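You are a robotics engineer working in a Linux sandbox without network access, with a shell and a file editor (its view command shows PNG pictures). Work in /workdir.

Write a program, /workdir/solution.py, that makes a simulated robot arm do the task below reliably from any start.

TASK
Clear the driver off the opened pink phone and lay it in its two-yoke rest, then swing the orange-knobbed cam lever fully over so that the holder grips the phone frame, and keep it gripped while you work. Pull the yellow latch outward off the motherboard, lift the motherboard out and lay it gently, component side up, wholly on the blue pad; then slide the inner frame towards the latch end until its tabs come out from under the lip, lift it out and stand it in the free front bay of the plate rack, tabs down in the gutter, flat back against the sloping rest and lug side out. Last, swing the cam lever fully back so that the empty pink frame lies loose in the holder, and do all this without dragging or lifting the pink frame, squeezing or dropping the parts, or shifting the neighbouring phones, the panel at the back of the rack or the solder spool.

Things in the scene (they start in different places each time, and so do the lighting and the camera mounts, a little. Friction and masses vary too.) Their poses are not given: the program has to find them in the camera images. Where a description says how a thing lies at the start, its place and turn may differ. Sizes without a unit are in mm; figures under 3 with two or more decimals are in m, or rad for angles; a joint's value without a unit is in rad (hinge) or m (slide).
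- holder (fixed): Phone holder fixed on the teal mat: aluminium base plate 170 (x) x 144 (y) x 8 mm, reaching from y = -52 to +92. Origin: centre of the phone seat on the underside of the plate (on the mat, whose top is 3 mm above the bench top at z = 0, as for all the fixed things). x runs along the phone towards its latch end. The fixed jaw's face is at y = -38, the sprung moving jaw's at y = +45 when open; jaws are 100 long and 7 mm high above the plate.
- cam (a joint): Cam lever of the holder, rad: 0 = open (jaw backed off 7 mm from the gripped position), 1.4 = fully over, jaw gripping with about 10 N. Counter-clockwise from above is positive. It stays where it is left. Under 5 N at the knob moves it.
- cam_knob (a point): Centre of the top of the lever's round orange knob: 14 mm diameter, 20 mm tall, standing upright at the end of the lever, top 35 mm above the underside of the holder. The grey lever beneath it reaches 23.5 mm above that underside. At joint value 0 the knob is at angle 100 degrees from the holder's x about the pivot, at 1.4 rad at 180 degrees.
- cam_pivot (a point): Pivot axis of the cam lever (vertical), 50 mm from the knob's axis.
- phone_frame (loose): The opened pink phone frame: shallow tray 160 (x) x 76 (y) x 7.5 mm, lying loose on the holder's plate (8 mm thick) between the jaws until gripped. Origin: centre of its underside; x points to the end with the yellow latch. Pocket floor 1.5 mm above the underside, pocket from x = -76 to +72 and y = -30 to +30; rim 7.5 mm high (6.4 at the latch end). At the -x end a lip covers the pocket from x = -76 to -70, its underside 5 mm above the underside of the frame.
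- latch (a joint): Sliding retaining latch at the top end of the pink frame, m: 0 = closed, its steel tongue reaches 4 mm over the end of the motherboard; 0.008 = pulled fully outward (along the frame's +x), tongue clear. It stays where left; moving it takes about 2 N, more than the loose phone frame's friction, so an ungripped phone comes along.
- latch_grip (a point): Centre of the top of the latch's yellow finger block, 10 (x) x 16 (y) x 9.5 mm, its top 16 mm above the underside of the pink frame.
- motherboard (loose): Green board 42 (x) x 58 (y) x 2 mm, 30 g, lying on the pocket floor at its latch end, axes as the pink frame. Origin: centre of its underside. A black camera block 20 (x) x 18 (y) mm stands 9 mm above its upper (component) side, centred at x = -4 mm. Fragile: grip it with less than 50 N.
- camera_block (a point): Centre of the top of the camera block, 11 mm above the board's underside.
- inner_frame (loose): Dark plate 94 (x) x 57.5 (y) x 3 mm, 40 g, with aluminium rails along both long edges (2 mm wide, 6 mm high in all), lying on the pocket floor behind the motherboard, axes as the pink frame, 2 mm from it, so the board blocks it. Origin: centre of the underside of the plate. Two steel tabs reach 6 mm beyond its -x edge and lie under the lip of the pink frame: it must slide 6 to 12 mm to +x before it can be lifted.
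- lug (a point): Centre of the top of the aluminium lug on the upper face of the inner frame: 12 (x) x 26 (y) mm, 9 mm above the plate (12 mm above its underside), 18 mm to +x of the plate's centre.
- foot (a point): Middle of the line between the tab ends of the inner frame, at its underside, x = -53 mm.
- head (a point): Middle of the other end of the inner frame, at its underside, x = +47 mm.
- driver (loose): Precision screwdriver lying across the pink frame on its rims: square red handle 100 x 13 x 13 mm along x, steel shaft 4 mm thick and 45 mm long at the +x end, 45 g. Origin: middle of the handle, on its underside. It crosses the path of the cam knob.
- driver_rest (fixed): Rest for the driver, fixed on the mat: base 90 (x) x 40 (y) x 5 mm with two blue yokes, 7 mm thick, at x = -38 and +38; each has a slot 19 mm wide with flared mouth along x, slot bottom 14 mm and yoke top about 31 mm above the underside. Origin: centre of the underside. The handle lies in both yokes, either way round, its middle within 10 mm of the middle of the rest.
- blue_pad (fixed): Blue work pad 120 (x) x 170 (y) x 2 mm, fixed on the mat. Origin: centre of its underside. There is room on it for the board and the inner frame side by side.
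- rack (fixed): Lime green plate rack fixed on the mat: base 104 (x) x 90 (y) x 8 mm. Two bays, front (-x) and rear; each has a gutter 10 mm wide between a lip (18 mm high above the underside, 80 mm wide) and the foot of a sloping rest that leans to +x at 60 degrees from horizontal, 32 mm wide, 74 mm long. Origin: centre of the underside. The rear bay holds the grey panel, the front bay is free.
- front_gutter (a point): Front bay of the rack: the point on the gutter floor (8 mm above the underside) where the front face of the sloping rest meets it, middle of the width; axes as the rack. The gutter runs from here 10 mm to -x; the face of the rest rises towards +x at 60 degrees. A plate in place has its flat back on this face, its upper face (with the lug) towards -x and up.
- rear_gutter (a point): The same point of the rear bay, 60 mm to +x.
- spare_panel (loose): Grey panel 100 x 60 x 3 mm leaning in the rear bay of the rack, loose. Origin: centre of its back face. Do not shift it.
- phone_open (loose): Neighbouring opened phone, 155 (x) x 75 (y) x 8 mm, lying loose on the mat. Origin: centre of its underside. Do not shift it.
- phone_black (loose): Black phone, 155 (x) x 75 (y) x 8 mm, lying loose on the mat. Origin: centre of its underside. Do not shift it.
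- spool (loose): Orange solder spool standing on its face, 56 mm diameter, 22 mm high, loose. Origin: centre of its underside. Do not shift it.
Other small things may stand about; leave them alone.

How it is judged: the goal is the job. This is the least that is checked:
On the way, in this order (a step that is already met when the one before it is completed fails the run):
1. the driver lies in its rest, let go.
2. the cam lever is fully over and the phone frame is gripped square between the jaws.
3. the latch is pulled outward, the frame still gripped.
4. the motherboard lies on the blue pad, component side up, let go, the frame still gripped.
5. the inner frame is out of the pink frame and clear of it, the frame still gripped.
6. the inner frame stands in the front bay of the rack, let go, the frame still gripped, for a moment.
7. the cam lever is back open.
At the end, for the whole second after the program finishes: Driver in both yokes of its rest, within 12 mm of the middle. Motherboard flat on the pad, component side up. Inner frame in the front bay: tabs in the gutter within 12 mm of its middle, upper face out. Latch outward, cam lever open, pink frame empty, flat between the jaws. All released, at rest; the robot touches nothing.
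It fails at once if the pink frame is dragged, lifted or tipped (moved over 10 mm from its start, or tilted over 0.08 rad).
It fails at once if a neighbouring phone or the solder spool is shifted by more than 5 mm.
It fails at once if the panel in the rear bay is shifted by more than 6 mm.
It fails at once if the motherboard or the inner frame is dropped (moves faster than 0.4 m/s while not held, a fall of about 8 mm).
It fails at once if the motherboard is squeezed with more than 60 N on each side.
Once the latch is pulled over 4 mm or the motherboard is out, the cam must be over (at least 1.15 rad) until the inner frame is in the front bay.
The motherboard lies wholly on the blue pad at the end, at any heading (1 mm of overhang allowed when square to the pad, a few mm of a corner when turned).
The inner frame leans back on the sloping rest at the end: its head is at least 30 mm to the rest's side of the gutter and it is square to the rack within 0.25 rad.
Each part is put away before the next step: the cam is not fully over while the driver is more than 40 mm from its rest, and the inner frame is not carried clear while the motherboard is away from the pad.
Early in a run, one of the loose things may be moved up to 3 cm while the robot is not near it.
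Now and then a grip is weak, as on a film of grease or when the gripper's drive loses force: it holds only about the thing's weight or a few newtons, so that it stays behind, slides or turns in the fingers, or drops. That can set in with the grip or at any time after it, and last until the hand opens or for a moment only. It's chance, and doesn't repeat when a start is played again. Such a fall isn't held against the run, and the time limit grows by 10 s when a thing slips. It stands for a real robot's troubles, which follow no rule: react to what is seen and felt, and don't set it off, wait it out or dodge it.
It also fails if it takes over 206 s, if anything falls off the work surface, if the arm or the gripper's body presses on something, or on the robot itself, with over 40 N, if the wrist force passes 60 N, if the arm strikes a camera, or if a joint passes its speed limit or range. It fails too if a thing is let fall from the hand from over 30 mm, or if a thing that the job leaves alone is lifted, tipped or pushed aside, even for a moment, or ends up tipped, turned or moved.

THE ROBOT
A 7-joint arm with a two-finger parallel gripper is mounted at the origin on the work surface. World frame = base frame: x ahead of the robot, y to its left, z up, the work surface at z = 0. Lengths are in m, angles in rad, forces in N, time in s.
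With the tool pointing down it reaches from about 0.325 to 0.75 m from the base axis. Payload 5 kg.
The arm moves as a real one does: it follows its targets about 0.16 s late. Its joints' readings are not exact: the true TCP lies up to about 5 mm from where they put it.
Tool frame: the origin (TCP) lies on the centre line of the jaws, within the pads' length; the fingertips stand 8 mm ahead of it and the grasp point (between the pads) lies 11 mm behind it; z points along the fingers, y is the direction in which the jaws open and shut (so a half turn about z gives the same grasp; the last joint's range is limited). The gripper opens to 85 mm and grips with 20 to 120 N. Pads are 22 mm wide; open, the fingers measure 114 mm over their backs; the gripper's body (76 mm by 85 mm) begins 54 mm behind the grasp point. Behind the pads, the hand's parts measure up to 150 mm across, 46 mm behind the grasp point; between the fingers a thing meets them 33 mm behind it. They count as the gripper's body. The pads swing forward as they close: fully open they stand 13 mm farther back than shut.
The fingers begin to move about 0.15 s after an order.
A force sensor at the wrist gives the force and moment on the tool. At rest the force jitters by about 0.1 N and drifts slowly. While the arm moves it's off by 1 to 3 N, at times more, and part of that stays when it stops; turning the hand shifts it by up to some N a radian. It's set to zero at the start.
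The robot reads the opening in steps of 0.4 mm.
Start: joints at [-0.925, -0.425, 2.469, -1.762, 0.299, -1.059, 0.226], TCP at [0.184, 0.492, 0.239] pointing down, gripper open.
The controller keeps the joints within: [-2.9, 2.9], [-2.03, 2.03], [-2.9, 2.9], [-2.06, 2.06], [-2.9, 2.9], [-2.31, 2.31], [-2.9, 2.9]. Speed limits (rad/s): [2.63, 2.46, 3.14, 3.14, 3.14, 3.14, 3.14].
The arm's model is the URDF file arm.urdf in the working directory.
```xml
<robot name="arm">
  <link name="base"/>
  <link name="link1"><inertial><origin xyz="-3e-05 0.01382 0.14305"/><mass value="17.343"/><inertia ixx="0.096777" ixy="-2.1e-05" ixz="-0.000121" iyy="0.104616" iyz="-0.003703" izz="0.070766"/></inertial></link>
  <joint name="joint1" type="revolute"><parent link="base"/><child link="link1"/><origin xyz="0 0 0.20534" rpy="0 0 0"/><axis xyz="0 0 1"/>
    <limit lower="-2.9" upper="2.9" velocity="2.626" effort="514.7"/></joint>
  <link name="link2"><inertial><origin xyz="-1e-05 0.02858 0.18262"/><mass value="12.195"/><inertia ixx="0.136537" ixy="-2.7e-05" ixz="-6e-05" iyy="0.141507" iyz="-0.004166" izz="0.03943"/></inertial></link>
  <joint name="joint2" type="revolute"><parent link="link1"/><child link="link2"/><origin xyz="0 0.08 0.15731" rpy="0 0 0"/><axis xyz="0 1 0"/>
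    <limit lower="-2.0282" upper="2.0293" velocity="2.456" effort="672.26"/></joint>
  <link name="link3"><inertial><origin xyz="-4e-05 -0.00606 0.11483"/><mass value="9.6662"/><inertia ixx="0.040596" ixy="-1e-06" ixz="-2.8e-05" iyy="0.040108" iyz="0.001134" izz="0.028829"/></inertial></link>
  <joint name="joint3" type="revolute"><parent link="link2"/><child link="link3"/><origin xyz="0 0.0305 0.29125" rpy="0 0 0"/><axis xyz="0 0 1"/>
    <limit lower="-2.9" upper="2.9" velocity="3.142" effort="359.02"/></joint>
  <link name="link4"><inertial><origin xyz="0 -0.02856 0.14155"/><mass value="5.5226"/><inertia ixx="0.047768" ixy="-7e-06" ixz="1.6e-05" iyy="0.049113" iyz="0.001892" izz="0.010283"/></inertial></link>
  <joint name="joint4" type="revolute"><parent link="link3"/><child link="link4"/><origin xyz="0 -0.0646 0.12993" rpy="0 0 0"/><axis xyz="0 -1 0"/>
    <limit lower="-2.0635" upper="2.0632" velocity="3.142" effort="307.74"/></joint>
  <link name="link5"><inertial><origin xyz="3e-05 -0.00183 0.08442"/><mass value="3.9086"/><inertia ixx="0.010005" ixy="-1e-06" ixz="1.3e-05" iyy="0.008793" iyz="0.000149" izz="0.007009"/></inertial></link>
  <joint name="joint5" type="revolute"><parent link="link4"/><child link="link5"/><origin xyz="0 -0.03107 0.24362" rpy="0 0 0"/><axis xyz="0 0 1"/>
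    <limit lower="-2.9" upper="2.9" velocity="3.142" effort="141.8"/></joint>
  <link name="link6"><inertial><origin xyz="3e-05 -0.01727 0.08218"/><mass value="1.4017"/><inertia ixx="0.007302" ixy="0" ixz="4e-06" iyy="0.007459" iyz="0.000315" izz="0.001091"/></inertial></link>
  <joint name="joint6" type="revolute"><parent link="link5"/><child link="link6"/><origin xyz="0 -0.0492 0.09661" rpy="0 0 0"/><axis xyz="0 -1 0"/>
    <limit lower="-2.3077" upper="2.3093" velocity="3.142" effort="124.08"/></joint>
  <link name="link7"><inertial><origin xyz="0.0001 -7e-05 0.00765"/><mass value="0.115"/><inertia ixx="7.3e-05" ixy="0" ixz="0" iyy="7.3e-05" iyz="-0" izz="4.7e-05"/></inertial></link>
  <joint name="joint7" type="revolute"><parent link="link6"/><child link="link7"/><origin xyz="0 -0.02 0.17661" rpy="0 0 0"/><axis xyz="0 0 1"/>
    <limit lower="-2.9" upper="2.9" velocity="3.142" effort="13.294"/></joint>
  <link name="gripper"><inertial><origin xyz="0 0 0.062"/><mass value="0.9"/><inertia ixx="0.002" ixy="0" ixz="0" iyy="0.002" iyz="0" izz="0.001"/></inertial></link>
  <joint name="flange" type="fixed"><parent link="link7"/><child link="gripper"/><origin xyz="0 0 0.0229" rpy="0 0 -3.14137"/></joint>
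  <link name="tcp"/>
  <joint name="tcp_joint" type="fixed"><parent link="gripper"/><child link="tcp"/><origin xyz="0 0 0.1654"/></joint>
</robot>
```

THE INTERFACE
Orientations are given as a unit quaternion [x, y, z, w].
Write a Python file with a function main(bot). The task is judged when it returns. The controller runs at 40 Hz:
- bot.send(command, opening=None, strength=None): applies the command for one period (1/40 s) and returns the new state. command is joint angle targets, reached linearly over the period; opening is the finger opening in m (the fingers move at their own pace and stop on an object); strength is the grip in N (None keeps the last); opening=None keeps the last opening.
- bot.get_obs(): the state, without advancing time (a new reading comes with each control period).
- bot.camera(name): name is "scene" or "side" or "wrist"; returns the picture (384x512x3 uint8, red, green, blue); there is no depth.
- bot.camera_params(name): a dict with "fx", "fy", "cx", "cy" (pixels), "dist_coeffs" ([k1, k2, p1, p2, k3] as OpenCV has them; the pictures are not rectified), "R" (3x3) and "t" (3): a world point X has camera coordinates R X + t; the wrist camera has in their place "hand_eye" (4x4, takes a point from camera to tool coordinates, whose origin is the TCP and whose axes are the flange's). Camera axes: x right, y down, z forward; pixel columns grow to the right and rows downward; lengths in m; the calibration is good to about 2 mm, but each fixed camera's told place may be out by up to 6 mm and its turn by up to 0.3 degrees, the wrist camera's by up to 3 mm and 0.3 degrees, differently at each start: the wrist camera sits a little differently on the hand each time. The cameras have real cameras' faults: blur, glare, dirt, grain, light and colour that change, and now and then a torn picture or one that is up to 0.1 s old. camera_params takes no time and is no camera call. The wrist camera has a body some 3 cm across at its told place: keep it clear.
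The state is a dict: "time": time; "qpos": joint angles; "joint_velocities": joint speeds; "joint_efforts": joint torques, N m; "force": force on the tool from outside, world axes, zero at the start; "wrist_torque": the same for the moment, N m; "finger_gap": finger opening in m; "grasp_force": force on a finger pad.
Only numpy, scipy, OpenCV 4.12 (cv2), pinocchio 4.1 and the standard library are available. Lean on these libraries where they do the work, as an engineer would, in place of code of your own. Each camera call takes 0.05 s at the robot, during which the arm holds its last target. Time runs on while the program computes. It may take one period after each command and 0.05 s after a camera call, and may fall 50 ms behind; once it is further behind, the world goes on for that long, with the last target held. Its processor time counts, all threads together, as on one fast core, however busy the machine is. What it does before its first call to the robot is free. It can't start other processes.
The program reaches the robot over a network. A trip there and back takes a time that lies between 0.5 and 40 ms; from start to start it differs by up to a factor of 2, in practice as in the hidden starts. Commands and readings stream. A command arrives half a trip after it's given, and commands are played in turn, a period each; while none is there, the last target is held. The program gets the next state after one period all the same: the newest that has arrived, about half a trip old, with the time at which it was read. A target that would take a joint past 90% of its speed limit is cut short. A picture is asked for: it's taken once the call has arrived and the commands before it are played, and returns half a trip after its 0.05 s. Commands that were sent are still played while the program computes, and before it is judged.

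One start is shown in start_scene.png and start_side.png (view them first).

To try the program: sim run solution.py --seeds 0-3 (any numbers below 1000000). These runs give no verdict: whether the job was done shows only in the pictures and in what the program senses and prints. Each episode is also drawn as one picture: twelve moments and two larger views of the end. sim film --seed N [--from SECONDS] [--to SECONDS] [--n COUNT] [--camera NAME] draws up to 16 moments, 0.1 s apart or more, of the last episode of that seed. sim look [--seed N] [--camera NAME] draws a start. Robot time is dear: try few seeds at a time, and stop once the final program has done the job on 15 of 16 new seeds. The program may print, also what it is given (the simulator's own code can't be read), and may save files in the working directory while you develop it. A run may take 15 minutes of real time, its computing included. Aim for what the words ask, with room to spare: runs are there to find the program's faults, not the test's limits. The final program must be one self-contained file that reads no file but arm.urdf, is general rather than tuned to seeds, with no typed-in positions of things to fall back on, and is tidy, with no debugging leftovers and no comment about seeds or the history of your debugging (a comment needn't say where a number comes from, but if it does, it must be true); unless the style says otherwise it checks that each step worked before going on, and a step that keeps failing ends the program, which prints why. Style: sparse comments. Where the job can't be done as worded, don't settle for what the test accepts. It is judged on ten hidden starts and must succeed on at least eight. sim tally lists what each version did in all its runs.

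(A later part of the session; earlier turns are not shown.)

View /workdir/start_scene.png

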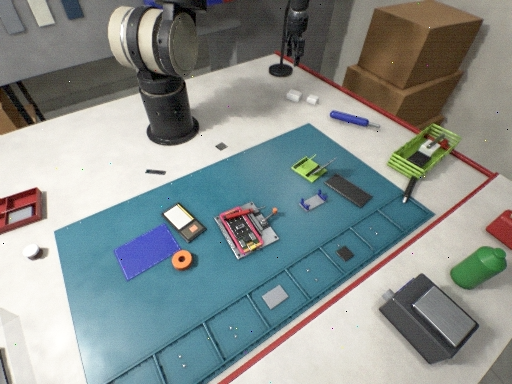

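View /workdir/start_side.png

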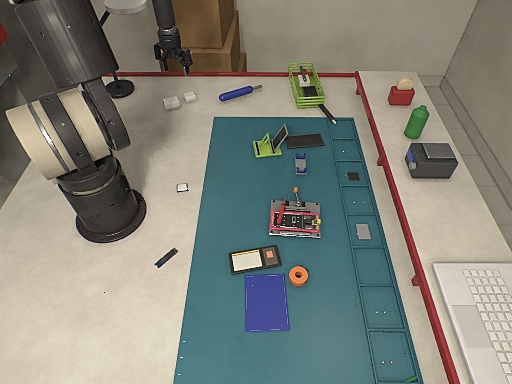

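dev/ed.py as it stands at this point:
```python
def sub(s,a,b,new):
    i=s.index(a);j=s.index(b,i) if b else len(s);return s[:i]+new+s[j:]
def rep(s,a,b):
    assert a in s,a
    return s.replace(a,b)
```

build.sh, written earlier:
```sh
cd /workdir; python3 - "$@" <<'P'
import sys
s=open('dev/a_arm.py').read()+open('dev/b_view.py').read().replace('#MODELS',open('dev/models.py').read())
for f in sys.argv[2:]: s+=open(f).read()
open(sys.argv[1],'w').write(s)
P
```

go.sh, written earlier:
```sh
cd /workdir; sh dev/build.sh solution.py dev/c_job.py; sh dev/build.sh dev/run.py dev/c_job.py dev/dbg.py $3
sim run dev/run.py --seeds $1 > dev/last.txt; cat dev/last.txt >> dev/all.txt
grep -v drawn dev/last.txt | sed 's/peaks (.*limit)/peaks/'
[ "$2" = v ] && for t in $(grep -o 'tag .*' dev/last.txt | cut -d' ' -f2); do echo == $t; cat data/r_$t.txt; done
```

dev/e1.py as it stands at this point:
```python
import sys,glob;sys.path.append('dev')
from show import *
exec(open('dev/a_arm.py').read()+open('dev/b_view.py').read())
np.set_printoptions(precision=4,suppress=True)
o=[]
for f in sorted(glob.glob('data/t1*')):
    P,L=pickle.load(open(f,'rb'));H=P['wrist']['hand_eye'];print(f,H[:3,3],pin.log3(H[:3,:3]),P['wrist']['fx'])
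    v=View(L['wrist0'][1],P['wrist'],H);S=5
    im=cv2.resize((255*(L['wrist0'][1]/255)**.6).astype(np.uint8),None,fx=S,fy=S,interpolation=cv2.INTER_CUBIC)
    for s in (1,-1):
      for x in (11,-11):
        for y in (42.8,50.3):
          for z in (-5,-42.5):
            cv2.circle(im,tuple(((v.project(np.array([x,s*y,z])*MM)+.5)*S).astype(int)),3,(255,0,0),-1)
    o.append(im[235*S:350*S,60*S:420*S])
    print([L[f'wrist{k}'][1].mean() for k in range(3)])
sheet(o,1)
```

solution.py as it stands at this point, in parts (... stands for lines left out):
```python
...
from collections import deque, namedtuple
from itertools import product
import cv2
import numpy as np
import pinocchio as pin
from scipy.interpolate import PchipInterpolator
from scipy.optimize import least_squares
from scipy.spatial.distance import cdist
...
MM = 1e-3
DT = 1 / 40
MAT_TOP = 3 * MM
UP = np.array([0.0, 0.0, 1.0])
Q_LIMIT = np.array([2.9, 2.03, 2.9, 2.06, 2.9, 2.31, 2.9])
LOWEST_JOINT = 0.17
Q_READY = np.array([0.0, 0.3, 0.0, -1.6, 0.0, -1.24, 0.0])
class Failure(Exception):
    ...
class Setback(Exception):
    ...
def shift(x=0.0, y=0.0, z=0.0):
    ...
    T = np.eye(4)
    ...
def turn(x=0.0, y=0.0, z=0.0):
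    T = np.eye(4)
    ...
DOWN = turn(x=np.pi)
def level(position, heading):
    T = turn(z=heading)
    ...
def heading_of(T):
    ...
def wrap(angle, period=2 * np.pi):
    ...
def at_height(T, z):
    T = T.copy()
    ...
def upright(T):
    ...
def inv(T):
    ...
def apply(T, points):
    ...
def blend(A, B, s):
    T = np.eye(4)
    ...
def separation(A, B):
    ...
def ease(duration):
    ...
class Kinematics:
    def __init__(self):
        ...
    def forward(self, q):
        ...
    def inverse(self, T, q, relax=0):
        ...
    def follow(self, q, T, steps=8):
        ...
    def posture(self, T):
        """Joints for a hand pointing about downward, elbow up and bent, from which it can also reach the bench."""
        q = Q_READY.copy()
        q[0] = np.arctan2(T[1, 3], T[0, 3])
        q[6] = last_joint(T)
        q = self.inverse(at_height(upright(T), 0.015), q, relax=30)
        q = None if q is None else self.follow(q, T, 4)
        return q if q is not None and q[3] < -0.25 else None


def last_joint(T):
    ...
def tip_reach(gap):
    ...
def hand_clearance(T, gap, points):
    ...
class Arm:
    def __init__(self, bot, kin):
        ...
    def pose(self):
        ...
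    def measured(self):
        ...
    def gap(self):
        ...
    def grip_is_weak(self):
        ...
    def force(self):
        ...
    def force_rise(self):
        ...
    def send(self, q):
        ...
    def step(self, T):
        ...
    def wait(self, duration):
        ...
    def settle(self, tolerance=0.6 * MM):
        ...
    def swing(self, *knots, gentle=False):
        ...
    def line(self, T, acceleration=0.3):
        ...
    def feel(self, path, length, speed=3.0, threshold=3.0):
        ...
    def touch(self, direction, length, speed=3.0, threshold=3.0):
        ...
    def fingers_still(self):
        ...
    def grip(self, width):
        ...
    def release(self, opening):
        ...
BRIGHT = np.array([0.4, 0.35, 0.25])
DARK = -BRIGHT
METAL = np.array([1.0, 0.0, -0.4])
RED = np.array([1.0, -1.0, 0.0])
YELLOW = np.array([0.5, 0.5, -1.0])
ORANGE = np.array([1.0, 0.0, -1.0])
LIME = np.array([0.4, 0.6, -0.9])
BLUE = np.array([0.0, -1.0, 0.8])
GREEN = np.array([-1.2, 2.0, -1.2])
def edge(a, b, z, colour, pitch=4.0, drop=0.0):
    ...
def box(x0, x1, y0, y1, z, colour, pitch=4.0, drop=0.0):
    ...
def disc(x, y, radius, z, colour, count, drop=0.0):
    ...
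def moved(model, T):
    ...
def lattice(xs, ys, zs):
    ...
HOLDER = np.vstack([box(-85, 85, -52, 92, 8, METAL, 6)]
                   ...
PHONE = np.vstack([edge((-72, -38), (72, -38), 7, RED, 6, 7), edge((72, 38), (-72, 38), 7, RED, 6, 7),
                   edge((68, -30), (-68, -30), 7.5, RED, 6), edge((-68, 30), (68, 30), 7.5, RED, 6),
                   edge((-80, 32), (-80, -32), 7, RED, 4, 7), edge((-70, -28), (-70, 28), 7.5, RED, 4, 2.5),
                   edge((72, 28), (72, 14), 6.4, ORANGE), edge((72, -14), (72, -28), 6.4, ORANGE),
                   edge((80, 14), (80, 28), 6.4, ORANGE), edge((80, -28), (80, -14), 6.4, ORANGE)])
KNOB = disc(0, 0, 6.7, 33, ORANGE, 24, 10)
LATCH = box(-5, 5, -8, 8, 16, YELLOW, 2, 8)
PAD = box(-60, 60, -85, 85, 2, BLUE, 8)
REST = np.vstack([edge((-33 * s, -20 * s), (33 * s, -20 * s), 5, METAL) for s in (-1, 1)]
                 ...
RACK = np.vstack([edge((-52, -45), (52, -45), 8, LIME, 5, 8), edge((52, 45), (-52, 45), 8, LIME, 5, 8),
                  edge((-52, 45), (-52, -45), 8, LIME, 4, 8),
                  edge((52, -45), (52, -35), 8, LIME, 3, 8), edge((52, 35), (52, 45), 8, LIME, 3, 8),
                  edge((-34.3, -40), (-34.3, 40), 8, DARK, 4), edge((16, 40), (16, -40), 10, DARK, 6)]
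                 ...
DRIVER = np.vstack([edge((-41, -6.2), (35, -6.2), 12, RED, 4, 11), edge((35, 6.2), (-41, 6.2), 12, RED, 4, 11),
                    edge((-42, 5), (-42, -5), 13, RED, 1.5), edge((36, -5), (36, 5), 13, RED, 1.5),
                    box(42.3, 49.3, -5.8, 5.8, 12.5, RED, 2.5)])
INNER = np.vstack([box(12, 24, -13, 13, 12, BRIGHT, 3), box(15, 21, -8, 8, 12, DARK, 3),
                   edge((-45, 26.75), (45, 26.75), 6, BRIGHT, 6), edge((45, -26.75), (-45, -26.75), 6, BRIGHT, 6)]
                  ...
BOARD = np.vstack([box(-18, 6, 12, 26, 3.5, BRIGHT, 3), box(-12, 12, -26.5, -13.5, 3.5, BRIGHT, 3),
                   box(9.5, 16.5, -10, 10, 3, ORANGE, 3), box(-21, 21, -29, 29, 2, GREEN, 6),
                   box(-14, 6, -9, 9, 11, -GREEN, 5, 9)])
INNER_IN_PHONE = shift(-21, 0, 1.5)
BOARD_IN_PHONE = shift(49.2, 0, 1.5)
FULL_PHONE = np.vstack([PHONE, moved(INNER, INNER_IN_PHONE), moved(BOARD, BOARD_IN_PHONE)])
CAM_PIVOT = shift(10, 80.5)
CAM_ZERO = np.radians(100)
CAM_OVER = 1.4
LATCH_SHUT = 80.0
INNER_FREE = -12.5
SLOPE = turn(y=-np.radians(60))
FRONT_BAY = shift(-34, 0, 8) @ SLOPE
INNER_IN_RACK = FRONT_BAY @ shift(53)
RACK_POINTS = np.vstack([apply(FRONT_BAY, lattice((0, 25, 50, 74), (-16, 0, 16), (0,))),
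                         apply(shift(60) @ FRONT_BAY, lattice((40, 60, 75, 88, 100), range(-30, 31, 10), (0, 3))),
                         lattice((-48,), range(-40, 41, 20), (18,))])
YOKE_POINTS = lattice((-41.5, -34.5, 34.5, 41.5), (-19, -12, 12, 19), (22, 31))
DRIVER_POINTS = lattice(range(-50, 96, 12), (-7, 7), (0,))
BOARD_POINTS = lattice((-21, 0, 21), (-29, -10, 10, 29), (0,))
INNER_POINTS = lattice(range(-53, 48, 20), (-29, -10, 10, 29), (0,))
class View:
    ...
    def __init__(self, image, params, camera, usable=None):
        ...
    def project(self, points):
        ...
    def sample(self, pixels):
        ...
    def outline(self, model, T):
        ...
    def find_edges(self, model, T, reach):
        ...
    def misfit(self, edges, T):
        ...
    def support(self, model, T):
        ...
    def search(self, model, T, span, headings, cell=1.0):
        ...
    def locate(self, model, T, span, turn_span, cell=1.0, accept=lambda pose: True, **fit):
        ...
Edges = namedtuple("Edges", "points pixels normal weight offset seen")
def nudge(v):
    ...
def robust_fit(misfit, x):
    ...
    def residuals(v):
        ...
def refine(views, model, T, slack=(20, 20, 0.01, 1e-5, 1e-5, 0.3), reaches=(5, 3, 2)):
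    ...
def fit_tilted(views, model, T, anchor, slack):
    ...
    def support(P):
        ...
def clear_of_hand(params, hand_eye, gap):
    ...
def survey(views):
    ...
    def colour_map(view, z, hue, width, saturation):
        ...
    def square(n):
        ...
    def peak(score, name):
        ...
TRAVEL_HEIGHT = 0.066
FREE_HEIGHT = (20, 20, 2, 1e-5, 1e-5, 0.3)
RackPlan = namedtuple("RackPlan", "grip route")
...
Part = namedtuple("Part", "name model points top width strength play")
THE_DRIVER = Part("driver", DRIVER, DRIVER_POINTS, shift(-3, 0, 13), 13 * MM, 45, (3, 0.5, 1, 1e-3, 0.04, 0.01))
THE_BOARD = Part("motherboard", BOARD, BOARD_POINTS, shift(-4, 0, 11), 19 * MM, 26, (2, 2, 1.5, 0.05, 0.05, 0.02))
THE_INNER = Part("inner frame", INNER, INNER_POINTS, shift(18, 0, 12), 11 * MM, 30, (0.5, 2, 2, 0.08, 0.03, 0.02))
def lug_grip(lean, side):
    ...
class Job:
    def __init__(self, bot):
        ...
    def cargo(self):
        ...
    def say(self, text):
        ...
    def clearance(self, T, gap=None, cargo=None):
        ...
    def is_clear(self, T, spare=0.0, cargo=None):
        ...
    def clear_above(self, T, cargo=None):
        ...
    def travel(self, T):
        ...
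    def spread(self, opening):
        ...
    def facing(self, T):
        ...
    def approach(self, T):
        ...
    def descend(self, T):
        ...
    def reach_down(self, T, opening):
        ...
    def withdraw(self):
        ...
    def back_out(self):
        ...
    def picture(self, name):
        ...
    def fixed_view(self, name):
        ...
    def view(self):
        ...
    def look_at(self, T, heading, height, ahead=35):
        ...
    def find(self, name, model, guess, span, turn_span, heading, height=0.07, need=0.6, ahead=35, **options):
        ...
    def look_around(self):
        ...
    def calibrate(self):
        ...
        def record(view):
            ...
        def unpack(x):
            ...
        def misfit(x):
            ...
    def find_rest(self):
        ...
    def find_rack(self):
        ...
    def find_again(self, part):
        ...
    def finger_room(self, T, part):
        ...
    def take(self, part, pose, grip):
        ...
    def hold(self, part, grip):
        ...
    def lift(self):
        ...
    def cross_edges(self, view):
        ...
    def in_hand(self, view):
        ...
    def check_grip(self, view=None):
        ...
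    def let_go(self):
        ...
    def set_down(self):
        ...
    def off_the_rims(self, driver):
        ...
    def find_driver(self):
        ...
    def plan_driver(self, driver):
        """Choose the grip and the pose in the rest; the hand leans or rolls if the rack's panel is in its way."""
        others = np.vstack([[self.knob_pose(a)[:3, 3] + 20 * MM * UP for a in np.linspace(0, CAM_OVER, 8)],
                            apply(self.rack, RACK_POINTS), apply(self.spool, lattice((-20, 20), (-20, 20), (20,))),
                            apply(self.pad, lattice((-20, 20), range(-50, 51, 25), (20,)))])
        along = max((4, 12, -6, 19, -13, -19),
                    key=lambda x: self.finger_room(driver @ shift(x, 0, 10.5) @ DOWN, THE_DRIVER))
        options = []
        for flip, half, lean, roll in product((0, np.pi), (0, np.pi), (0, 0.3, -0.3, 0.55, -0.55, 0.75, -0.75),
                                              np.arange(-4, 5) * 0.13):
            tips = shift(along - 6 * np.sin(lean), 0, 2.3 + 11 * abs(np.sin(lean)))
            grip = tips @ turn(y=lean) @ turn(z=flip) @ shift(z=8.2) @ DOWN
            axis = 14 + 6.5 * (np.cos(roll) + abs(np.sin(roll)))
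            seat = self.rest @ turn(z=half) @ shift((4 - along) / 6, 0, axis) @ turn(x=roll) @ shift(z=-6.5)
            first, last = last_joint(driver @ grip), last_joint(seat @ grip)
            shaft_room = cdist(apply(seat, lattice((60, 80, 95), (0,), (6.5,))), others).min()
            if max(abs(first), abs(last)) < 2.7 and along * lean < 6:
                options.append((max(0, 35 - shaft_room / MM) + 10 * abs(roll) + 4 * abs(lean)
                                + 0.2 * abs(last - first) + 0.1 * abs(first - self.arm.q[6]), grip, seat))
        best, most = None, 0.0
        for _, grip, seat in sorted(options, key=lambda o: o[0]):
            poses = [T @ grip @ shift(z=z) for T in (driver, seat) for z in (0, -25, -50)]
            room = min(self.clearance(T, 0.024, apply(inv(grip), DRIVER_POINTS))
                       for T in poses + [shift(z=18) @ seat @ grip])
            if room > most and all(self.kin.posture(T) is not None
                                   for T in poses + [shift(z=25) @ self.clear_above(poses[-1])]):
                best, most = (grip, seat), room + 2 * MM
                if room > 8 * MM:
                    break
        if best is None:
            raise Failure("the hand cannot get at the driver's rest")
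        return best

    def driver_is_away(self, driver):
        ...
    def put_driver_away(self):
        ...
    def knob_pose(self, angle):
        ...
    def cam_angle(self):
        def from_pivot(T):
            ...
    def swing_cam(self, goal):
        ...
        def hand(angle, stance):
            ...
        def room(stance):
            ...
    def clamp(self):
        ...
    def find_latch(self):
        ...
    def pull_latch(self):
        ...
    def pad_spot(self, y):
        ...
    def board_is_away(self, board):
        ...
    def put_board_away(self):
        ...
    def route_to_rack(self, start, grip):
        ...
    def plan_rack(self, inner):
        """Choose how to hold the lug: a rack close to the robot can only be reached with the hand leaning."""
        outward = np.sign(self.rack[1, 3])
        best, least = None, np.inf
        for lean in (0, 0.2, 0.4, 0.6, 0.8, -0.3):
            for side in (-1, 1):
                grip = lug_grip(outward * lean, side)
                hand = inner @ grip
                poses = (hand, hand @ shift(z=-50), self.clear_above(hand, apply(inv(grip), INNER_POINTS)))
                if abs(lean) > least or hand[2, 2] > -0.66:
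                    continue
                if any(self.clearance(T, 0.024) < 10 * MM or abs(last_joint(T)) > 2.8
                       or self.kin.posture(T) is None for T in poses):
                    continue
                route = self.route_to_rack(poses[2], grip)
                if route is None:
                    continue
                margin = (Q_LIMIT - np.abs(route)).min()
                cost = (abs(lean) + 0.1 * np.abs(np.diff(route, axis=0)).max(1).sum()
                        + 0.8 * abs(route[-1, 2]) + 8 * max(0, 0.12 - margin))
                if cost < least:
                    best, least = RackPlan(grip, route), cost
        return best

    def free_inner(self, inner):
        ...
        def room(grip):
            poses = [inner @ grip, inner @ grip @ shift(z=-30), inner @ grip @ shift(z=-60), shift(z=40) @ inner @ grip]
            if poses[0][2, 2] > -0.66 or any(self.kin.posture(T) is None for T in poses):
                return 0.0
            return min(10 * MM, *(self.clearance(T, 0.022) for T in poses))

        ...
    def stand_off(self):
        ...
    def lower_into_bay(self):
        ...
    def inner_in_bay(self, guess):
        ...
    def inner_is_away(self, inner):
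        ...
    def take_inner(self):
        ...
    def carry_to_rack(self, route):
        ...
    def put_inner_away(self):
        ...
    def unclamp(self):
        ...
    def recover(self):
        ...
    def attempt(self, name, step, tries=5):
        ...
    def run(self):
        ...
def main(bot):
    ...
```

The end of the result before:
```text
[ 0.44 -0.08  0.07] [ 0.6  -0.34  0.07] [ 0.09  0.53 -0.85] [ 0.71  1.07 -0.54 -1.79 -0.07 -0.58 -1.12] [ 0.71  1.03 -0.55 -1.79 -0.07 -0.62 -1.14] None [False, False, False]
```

```bash
cd /workdir; python3 - <<'E'
import sys,re;sys.path.append('dev')
from ed import *
s=open('dev/a_arm.py').read()
s=rep(s,'''        q = None if q is None else self.follow(q, T, 4)
        return q if q is not None and q[3] < -0.25 else None
''','''        return None if q is None else self.follow(q, T, 4)

    def in_easy_reach(self, T):
        q = self.posture(T)
        return q is not None and q[3] < -0.4
''').replace("elbow up and bent,","elbow up,")
open('dev/a_arm.py','w').write(s)
s=open('dev/c_job.py').read()
s=rep(s,"all(self.kin.posture(T) is not None","all(self.kin.in_easy_reach(T)")
s=rep(s,"or self.kin.posture(T) is None for T in poses","or not self.kin.in_easy_reach(T) for T in poses")
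s=rep(s,"any(self.kin.posture(T) is None for T in poses)","not all(map(self.kin.in_easy_reach, poses))")
open('dev/c_job.py','w').write(s)
E
sh dev/build.sh solution.py dev/c_job.py; python3 dev/dry.py 400 | cut -c1-200 | tail -n +13;  sh dev/go.sh 107,110,111 q dev/inj.py
```

```bash
cd /workdir; sed -n '1,400p' dev/c_job.py
```

```text
fails 0 vmax 1.9 t [78. 87.]
seed 107: ran (198.77 s, 2.93 s of it while the program computed)
  peaks: {'wrist_N': 20.03, 'joint_speed': 0.59}
  printed:
    {'driver': 0.8343425223180431, 'inner frame': 0.8458162718854965}
      32.1 s  driver: it slipped out of the fingers
      52.3 s  driver in its rest, 1.2 mm from the middle
      65.1 s  cam at 1.42 rad
      77.0 s  latch pulled from 0.8 to 8.5 mm
      93.0 s  motherboard on the pad, 26 mm inside its edge
     106.2 s  inner frame: it slipped out of the fingers
     123.3 s  inner frame: it must be gripped afresh on the pad
     145.8 s  inner frame: the grip is weak
     180.7 s  inner frame in the front bay, 0.9 mm from the middle, 0.04 rad off square
     197.1 s  cam at -0.04 rad
     197.1 s  done
    tag 61_-5_5334 weak [31, 32, 105, 106, 144, 145, 146, 147, 148, 149]
seed 110: stopped at 216.01 s: out of time (216.01 s, 2.83 s of it while the program computed)
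  peaks: {'wrist_N': 18.11, 'joint_speed': 0.7}
  printed:
    {'motherboard': 0.8110482762115526, 'inner frame': 0.7125276518916317}
      28.4 s  driver: the grip is weak
      45.1 s  driver: the grip is weak
      70.4 s  driver in its rest, 0.2 mm from the middle
      83.6 s  cam at 1.42 rad
      96.6 s  latch pulled from -0.2 to 8.2 mm
     105.1 s  motherboard: it slipped out of the fingers
     126.0 s  motherboard on the pad, 26 mm inside its edge
     142.1 s  inner frame: it slipped out of the fingers
     161.1 s  inner frame: it must be gripped afresh on the pad
     198.8 s  inner frame in the front bay, 1.5 mm from the middle, 0.03 rad off square
    Traceback (most recent call last):
      File "/workdir/dev/run.py", line 1429, in main
        try:_main(bot)
            ~~~~~^^^^^
      File "/workdir/dev/run.py", line 1388, in main
        job.run()
        ~~~~~~~^^
      File "/workdir/dev/run.py", line 1382, in run
        self.attempt("unclamping", self.unclamp)
        ~~~~~~~~~~~~^^^^^^^^^^^^^^^^^^^^^^^^^^^^
      File "/workdir/dev/run.py", line 1366, in attempt
        return step()
      File "/workdir/dev/run.py", line 1342, in unclamp
        self.swing_cam(0.0)
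        ~~~~~~~~~~~~~~^^^^^
      File "/workdir/dev/run.py", line 1091, in swing_cam
        angle = self.cam_angle()
      File "/workdir/dev/run.py", line 1057, in cam_angle
        knob = self.find("cam knob", KNOB, middle, 40, 0, heading_of(middle), 0.08, ahead=50,
      File "/workdir/dev/run.py", line 780, in find
        view = self.look_at(guess, heading + swivel, height + rise, ahead + back)
      File "/workdir/dev/run.py", line 773, in look_at
        self.travel(hand)
        ~~~~~~~~~~~^^^^^^
      File "/workdir/dev/run.py", line 693, in travel
        arm.swing(qb, gentle=self.cargo is not None)
        ~~~~~~~~~^^^^^^^^^^^^^^^^^^^^^^^^^^^^^^^^^^^
      File "/workdir/dev/run.py", line 251, in swing
        self.send(path(s))
        ~~~~~~~~~^^^^^^^^^
      File "/workdir/dev/run.py", line 1410, in send
        try: s0(s,q)
             ~~^^^^^
      File "/workdir/dev/run.py", line 212, in send
        self.state = self.bot.send(q, self.opening, self.strength)
                     ~~~~~~~~~~~~~^^^^^^^^^^^^^^^^^^^^^^^^^^^^^^^^
      File "/workdir/dev/run.py", line 1451, in send
        return bot.send(q,o,f)
               ~~~~~~~~^^^^^^^
    Over: ended
    
    tag 62_-7_49190 weak [27, 28, 29, 30, 31, 32, 65, 66, 67, 68, 104, 105, 141, 142]
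seed 111: ran (180.1 s, 2.86 s of it while the program computed)
  peaks: {'wrist_N': 16.0, 'joint_speed': 0.59}
  printed:
    {'motherboard': 0.22226130448834017, 'inner frame': 0.40902921908685874}
      37.1 s  driver in its rest, 0.1 mm from the middle
      50.5 s  cam at 1.42 rad
      62.7 s  latch pulled from -0.3 to 8.1 mm
      70.6 s  motherboard: it slipped out of the fingers
      81.8 s  motherboard: the grip is weak
      95.2 s  motherboard: the grip is weak
     121.3 s  motherboard on the pad, 26 mm inside its edge
     134.2 s  inner frame: it slipped out of the fingers
     162.9 s  inner frame in the front bay, 0.0 mm from the middle, 0.04 rad off square
     178.3 s  cam at -0.03 rad
     178.3 s  done
    tag 60_-6_74272 weak [70, 81, 95, 96, 97, 98, 133, 134]
3 run
```

```text


# ---------------------------------------------------------------- the job

TRAVEL_HEIGHT = 0.066
FREE_HEIGHT = (20, 20, 2, 1e-5, 1e-5, 0.3)
RackPlan = namedtuple("RackPlan", "grip route")

# top: the top of what is gripped; play: how the part can move between the pads, as a slack for the pose fit.
Part = namedtuple("Part", "name model points top width strength play")
THE_DRIVER = Part("driver", DRIVER, DRIVER_POINTS, shift(-3, 0, 13), 13 * MM, 45, (3, 0.5, 1, 1e-3, 0.04, 0.01))
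THE_BOARD = Part("motherboard", BOARD, BOARD_POINTS, shift(-4, 0, 11), 19 * MM, 26, (2, 2, 1.5, 0.05, 0.05, 0.02))
THE_INNER = Part("inner frame", INNER, INNER_POINTS, shift(18, 0, 12), 11 * MM, 30, (0.5, 2, 2, 0.08, 0.03, 0.02))


def lug_grip(lean, side):
    """Hand pose in the inner frame's axes: jaws across the lug's 12 mm, leaning towards +y."""
    tips = shift(18, -10 * np.sin(lean), 4.4 + 11 * abs(np.sin(lean)))
    return tips @ turn(x=-lean) @ turn(z=side * np.pi / 2) @ shift(z=8.2) @ DOWN


class Job:
    def __init__(self, bot):
        self.kin = Kinematics()
        self.bot, self.arm = bot, Arm(bot, self.kin)
        self.lens = dict(bot.camera_params("wrist"))
        self.hand_eye = np.array(self.lens["hand_eye"])
        self.holder = self.phone = self.rest = self.pad = self.rack = self.spool = None
        self.part = self.grip = self.picked_at = self.held_edges = None
        self.left_at = {}
        self.way_back = None

    @property
    def cargo(self):
        return apply(inv(self.grip), self.part.points) if self.arm.held_width and self.part else None

    def say(self, text):
        print(f"{self.arm.state['time']:6.1f} s  {text}")

    # ------------------------------------------------------------ moving about

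    def clearance(self, T, gap=None, cargo=None):
        """Distance from the hand and its cargo to the rack and its panel."""
        points = apply(self.rack, RACK_POINTS)
        if gap is None:
            gap = max(self.arm.gap, self.arm.opening) if cargo is None else 0.024
        room = hand_clearance(T, gap, points)
        return room if cargo is None else min(room, cdist(apply(T, cargo), points).min() - 6 * MM)

    def is_clear(self, T, spare=0.0, cargo=None):
        """Whether the hand and its cargo at T are clear of the rack and above all else on the mat."""
        cargo = self.cargo if cargo is None else cargo
        lowest = T[2, 3] - 14 * MM if cargo is None else apply(T, cargo)[:, 2].min()
        return lowest > 43 * MM + spare and self.clearance(T, cargo=cargo) > 12 * MM + spare

    def clear_above(self, T, cargo=None):
        while not self.is_clear(T, 4 * MM, cargo):
            T = shift(z=5) @ T
        return T

    def travel(self, T):
        """Go to T, or as little above it as is clear, climbing over the rack if need be."""
        arm, kin = self.arm, self.kin
        now, T = self.clear_above(arm.pose), self.clear_above(T)
        qa = qb = None
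        for z in np.arange(0.0, 0.2, 0.012) + min(now[2, 3], T[2, 3]):
            higher_a = kin.follow(arm.q, at_height(now, max(z, now[2, 3])), 3)
            higher_b = kin.posture(at_height(T, max(z, T[2, 3])))
            qa, qb = qa if higher_a is None else higher_a, qb if higher_b is None else higher_b
            if qa is None or qb is None:
                break
            if all(self.is_clear(kin.forward(q)) for q in np.linspace(qa, qb, 31)):
                arm.line(kin.forward(qa), 0.5)
                arm.swing(qb, gentle=self.cargo is not None)
                arm.line(T)
                return
        raise Setback("there is no way to get there")

    def spread(self, opening):
        """Set the fingers, rising first if their knuckles would swing out into the rack's panel."""
        T = self.arm.pose
        while opening > self.arm.gap + 2 * MM and self.clearance(T, opening) < 17 * MM:
            T = shift(z=10) @ T
        self.arm.line(T, 0.6)
        self.arm.opening = opening

    def facing(self, T):
        """T or its half turn about its z, whichever suits the last joint better."""
        return min((T, T @ turn(z=np.pi)),
                   key=lambda P: abs(last_joint(P) - self.arm.q[6]) + 10 * (abs(last_joint(P)) > 2.6))

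    def approach(self, T):
        """Go to where the hand can run down its own axis to T."""
        above = T @ shift(z=-max(20, (TRAVEL_HEIGHT - T[2, 3]) / MM / -T[2, 2]))
        self.travel(above)
        if T[2, 2] > -0.999:
            self.arm.line(above)

    def descend(self, T):
        self.arm.line(T, 0.2)
        self.arm.settle()

    def reach_down(self, T, opening):
        if self.clearance(T, opening) <= 0:
            raise Setback("the rack is in the way")
        self.spread(opening)
        self.approach(T)
        if abs(self.arm.gap - opening) > 3 * MM:
            self.arm.fingers_still()
        self.descend(T)

    def withdraw(self):
        """Back out along the hand's axis to travelling height."""
        T = self.arm.pose
        self.arm.line(T @ shift(z=-np.clip((TRAVEL_HEIGHT - T[2, 3]) / MM / max(-T[2, 2], 0.4), 0, 70)), 0.5)

    def back_out(self):
        """Return to a downward hand at travelling height from wherever the arm is."""
        arm = self.arm
        if self.way_back is None:
            self.withdraw()
            return
        route, self.way_back = self.way_back, None
        if separation(arm.pose, self.kin.forward(route[-1]))[1] < 0.15:
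            self.stand_off()
        else:
            route = route[:max(1, np.linalg.norm(route - arm.q, axis=1).argmin())]
        arm.swing(*route[::-1], gentle=self.part is not None)
        self.withdraw()

    # ------------------------------------------------------------ looking

    def picture(self, name):
        return np.sort([self.bot.camera(name) for _ in range(3)], axis=0)[1]

    def fixed_view(self, name):
        params = self.bot.camera_params(name)
        T = np.eye(4)
        T[:3, :3], T[:3, 3] = params["R"], params["t"]
        return View(self.picture(name), params, inv(T))

    def view(self):
        self.arm.settle(3 * MM)
        return View(self.picture("wrist"), self.lens, self.arm.measured @ self.hand_eye,
                    clear_of_hand(self.lens, self.hand_eye, self.arm.gap))

    def look_at(self, T, heading, height, ahead=35):
        """A view from above, with T `ahead` mm to the camera's side of the fingers, as far as the arm reaches."""
        hand = level([T[0, 3], T[1, 3], height], heading)
        joint = last_joint(hand)
        hand = hand @ turn(z=joint - np.clip(joint, -2.6, 2.6)) @ shift(-ahead) @ DOWN
        radius = np.hypot(*hand[:2, 3])
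        hand[:2, 3] *= np.clip(radius, 0.38, 0.73 - 0.2 * height) / radius
        self.travel(hand)
        return self.view()

    def find(self, name, model, guess, span, turn_span, heading, height=0.07, need=0.6, ahead=35, **options):
        """Locate a thing from above, from other sides too if glare or dirt spoils the view."""
        best = (guess, 0.0)
        for swivel, rise, back in ((0, 0, 0), (0.7, 0.02, 20), (-0.6, 0.04, -10)):
            view = self.look_at(guess, heading + swivel, height + rise, ahead + back)
            best = max(best, view.locate(model, guess, span, turn_span, **options), key=lambda f: f[1])
            if best[1] >= need:
                break
        if best[1] < 0.75 * need:
            raise Setback(f"the {name} is not where it should be")
        return best[0]

    def look_around(self):
        arm = self.arm
        views = [self.fixed_view("scene"), self.fixed_view("side")]
        for y in (0.25, -0.25):
            arm.swing(self.kin.posture(level([0.52, y, 0.27], 0) @ DOWN))
            views.append(self.view())
        places = survey(views)
        self.holder, self.rest, self.spool = places["holder"], places["rest"], places["spool"]
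        found = {}
        for name, model in (("rack", RACK), ("pad", PAD)):
            best = (None, 0.0)
            for view in [views[2 if places[name][1, 3] > 0 else 3], views[1], views[0]]:
                best = max(best, view.locate(model, places[name], 36, np.pi, 2.0), key=lambda f: f[1])
                if best[1] > 0.6:
                    break
            if best[1] < 0.45:
                raise Setback(f"the {name} cannot be made out")
            found[name] = best[0]
        self.rack, self.pad = found["rack"], found["pad"]

    def calibrate(self):
        """Find the holder and where the camera sits on the hand: views at three headings and a touch."""
        arm = self.arm
        self.spread(0.085)
        phone = self.find("pink frame", FULL_PHONE, self.holder @ shift(z=8), 50, np.pi, 0, 0.18, ahead=0, cell=2.0)
        holder, seen = phone @ shift(0, -3.5, -8), []

        def record(view):
            P, support = view.locate(FULL_PHONE, phone, 12, 0, slack=(20, 20, 4, 0.005, 0.005, 0.3))
            H, _ = view.locate(HOLDER, P @ shift(0, -3.5, -8), 34, 0.08, 1.5, slack=FREE_HEIGHT)
            if support > 0.45:
                seen.append((view, view.camera @ inv(self.hand_eye),
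                             view.find_edges(HOLDER, H, 2), view.find_edges(FULL_PHONE, P, 2)))
            return level(H[:3, 3], heading_of(H))

        record(self.view())
        for heading in (-1.5, 0.0, 1.5):
            holder = record(self.look_at(phone @ shift(y=10), heading_of(phone) + heading, 0.11, ahead=0))
        if len(seen) < 3:
            raise Setback("the holder cannot be made out")

        self.reach_down(self.facing(at_height(holder, MAT_TOP) @ shift(62, 68, 25) @ turn(z=np.pi / 2) @ DOWN), 0.012)
        if arm.touch(-UP, 18, speed=4.0) is None:
            raise Setback("the holder's plate cannot be felt")
        holder[2, 3] = arm.pose[2, 3] - tip_reach(arm.gap) - 8 * MM
        phone[2, 3] = holder[2, 3] + 8 * MM
        self.withdraw()

        slack = np.array([4, 4, 4, 0.006, 0.006, 0.006, 20, 20, 1e-3, 0.005, 0.005, 0.1, 20, 20, 0.1, 0.005])
        relative = inv(holder) @ phone

        def unpack(x):
            x = x * slack
            H = holder @ nudge(x[6:12])
            lens = dict(self.lens, fx=self.lens["fx"] * (1 + x[15]), fy=self.lens["fy"] * (1 + x[15]))
            return nudge(x[:6]) @ self.hand_eye, lens, H, H @ relative @ shift(x[12], x[13]) @ turn(z=x[14])

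        def misfit(x):
            hand_eye, lens, H, P = unpack(x)
            parts = []
            for view, hand, holder_edges, phone_edges in seen:
                view.camera, view.params = hand @ hand_eye, lens
                parts += [view.misfit(holder_edges, H), view.misfit(phone_edges, P)]
            return np.concatenate(parts)

        self.hand_eye, self.lens, self.holder, self.phone = unpack(robust_fit(misfit, np.zeros(len(slack))))

    def find_rest(self):
        self.rest = self.find("driver rest", REST, self.rest, 30, np.pi / 2, 0, ahead=55, cell=1.5, slack=FREE_HEIGHT)

    def find_rack(self):
        self.rack = self.find("rack", RACK, self.rack, 15, 0.1, heading_of(self.rack), 0.13, ahead=25,
                              slack=FREE_HEIGHT)

    def find_again(self, part):
        """Find a part that has slipped or been set down: it may lie at any height, turn or tilt."""
        tilt = 1e-3 if part is THE_DRIVER else 0.15
        slack = (20, 20, 10, tilt, 0.15, 0.3)
        accept = self.off_the_rims if part is THE_DRIVER else lambda pose: True
        self.spread(0.085)
        centre = self.left_at[part.name][:3, 3]
        for heading, height, span, cell in ((0, 0.11, 55, 1.2), (0.9, 0.17, 100, 1.4), (-0.9, 0.22, 140, 1.6)):
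            heading += np.arctan2(centre[1], centre[0])
            view = self.look_at(level(centre, 0), heading, height, ahead=15)
            T, support = max((view.locate(part.model, at_height(level(centre, 0), z), span, np.pi, cell, accept,
                                          slack=slack) for z in (0.004, 0.02)), key=lambda f: f[1])
            if support < 0.45:
                continue
            views = [view, self.look_at(T, heading, 0.08, ahead=50), self.look_at(T, heading + 0.8, 0.08, ahead=10)]
            T, support = fit_tilted(views, part.model, T, part.top, slack)
            if support > (0.72 if part is THE_INNER else 0.6):
                return T
        raise Failure(f"the {part.name} cannot be found right side up")

    # ------------------------------------------------------------ holding parts

    def finger_room(self, T, part):
        """Room, up to a comfortable 4 mm, between the open fingers at T and what sticks up from the mat."""
        things = [apply(self.rest, YOKE_POINTS), apply(self.holder @ CAM_PIVOT, lattice((-6, 6), (-6, 6), (23,))),
                  apply(self.spool, lattice((-22, 0, 22), (-22, 0, 22), (22,))),
                  apply(self.phone, lattice((80, 90), (-8, 8), (16,))),
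                  apply(self.phone @ INNER_IN_PHONE, lattice((12, 24), (-13, 0, 13), (12,))),
                  apply(self.knob_pose(0 if part is THE_DRIVER else CAM_OVER), lattice((-6, 6), (-6, 6), (35,))),
                  apply(self.rack, RACK_POINTS)]
        return min(4 * MM, hand_clearance(T, part.width + 11 * MM, np.vstack(things)))

    def take(self, part, pose, grip):
        arm = self.arm
        if part.name in self.left_at:
            self.reach_down(pose @ grip @ shift(z=-14), part.width + 11 * MM)
            if arm.touch(arm.pose[:3, 2], 14, speed=6.0) is not None:
                arm.line(arm.pose @ shift(z=-1))
        else:
            self.reach_down(pose @ grip, part.width + 11 * MM)
        self.hold(part, inv(pose) @ arm.pose)

    def hold(self, part, grip):
        self.part, self.grip, self.picked_at = part, grip, self.arm.pose
        self.arm.grip(part.width)
        self.held_edges = self.cross_edges(self.view())
        if self.arm.grip_is_weak:
            raise Setback("the grip is weak")

    def lift(self):
        self.arm.strength = self.part.strength
        self.arm.line(shift(z=12) @ self.arm.pose, 0.15)
        if self.check_grip() or self.arm.grip_is_weak:
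            raise Setback("the grip is weak")

    def cross_edges(self, view):
        """Picture offsets of the held part's edges that run across the way it could slide, NaN if unseen."""
        edges = view.find_edges(self.part.model, view.camera @ inv(self.hand_eye) @ inv(self.grip), 6)
        return np.where((edges.weight > 0.8) & (np.abs(edges.normal[:, 1]) > 0.7), edges.offset, np.nan)

    def in_hand(self, view):
        """The hand's pose in the axes of the part it holds, if the view shows that clearly."""
        model, hand = self.part.model, view.camera @ inv(self.hand_eye)
        fits = [refine([view], model, hand @ turn(y=swivel) @ inv(self.grip), self.part.play, reaches=(10, 6, 3, 2))
                for swivel in (0, 0.12, -0.12, 0.25, -0.25, 0.38, -0.38)]
        best = max(fits, key=lambda T: view.support(model, T))
        needed = max(0.45, view.support(model, hand @ inv(self.grip)) + 0.1)
        return inv(best) @ hand if view.support(model, best) > needed else None

    def check_grip(self, view=None):
        """Whether the part has moved in the fingers; a moderate move that is seen clearly is allowed for."""
        view = view or self.view()
        unmoved = np.abs(self.cross_edges(view) - self.held_edges) < 2.5
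        if unmoved.sum() >= 0.3 * np.isfinite(self.held_edges).sum() - 1:
            return False
        seen = self.in_hand(view)
        if seen is not None and seen[2, 2] < -0.66:
            self.grip = seen
            self.held_edges = self.cross_edges(view)
        return True

    def let_go(self):
        part = self.part
        self.left_at[part.name] = self.arm.measured @ inv(self.grip)
        self.part = None
        self.arm.release(part.width + 11 * MM)
        return self.left_at[part.name]

    def set_down(self):
        """Put the held part back where it was taken or, once it is under way, on the pad."""
        arm = self.arm
        if separation(arm.pose, self.picked_at)[0] < 20 * MM:
            depth, doubt = (arm.pose[2, 3] - self.picked_at[2, 3]) / MM, 7
        else:
            self.back_out()
            spot = self.pad_spot(0) @ turn(z=np.pi / 2) if self.part is THE_DRIVER else self.pad_spot(-42)
            hands = [spot @ turn(z=a) @ shift(*(-self.part.points.mean(0) / MM)) @ self.grip for a in (0, np.pi)]
            self.approach(min(hands, key=lambda T: abs(last_joint(T)) + 10 * (self.kin.posture(T) is None)))
            depth, doubt = (apply(arm.pose, self.cargo)[:, 2].min() - self.pad[2, 3]) / MM + 3, 16
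        if depth > doubt + 1:
            arm.line(shift(z=doubt - depth) @ arm.pose, 0.08)
        if depth > 1:
            arm.touch(-UP, min(depth, doubt), speed=2 + doubt / 8)

    # ------------------------------------------------------------ driver

    def off_the_rims(self, driver):
        T = inv(self.phone) @ driver
        x, y = T[:2, 3] / MM
        return not (abs(np.sin(heading_of(T))) < 0.15 and abs(x) < 60 and abs(abs(y) - 34) < 9)

    def find_driver(self):
        """One view will do if it lies squarely on both rims, where its height is known."""
        if THE_DRIVER.name not in self.left_at:
            self.spread(0.05)
            across = self.left_at[THE_DRIVER.name] = self.phone @ shift(-30, 10, 7.5) @ turn(z=np.pi / 2)
            driver = self.find("driver", DRIVER, across, 70, np.pi, heading_of(across), 0.1, need=0.65,
                               cell=1.5, accept=self.off_the_rims)
            x, y, _ = (inv(self.phone) @ driver)[:3, 3] / MM
            if -76 < x < -24 and abs(y) < 26:
                del self.left_at[THE_DRIVER.name]
                return driver
        return self.find_again(THE_DRIVER)

    def plan_driver(self, driver):
        """Choose the grip and the pose in the rest; the hand leans or rolls if the rack's panel is in its way."""
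        others = np.vstack([[self.knob_pose(a)[:3, 3] + 20 * MM * UP for a in np.linspace(0, CAM_OVER, 8)],
                            apply(self.rack, RACK_POINTS), apply(self.spool, lattice((-20, 20), (-20, 20), (20,))),
                            apply(self.pad, lattice((-20, 20), range(-50, 51, 25), (20,)))])
        along = max((4, 12, -6, 19, -13, -19),
                    key=lambda x: self.finger_room(driver @ shift(x, 0, 10.5) @ DOWN, THE_DRIVER))
        options = []
        for flip, half, lean, roll in product((0, np.pi), (0, np.pi), (0, 0.3, -0.3, 0.55, -0.55, 0.75, -0.75),
                                              np.arange(-4, 5) * 0.13):
            tips = shift(along - 6 * np.sin(lean), 0, 2.3 + 11 * abs(np.sin(lean)))
            grip = tips @ turn(y=lean) @ turn(z=flip) @ shift(z=8.2) @ DOWN
            axis = 14 + 6.5 * (np.cos(roll) + abs(np.sin(roll)))
            seat = self.rest @ turn(z=half) @ shift((4 - along) / 6, 0, axis) @ turn(x=roll) @ shift(z=-6.5)
            first, last = last_joint(driver @ grip), last_joint(seat @ grip)
            shaft_room = cdist(apply(seat, lattice((60, 80, 95), (0,), (6.5,))), others).min()
            if max(abs(first), abs(last)) < 2.7 and along * lean < 6:
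                options.append((max(0, 35 - shaft_room / MM) + 10 * abs(roll) + 4 * abs(lean)
                                + 0.2 * abs(last - first) + 0.1 * abs(first - self.arm.q[6]), grip, seat))
        best, most = None, 0.0
        for _, grip, seat in sorted(options, key=lambda o: o[0]):
            poses = [T @ grip @ shift(z=z) for T in (driver, seat) for z in (0, -25, -50)]
            room = min(self.clearance(T, 0.024, apply(inv(grip), DRIVER_POINTS))
                       for T in poses + [shift(z=18) @ seat @ grip])
            if room > most and all(self.kin.in_easy_reach(T)
                                   for T in poses + [shift(z=25) @ self.clear_above(poses[-1])]):
                best, most = (grip, seat), room + 2 * MM
                if room > 8 * MM:
                    break
        if best is None:
            raise Failure("the hand cannot get at the driver's rest")
        return best

    def driver_is_away(self, driver):
```

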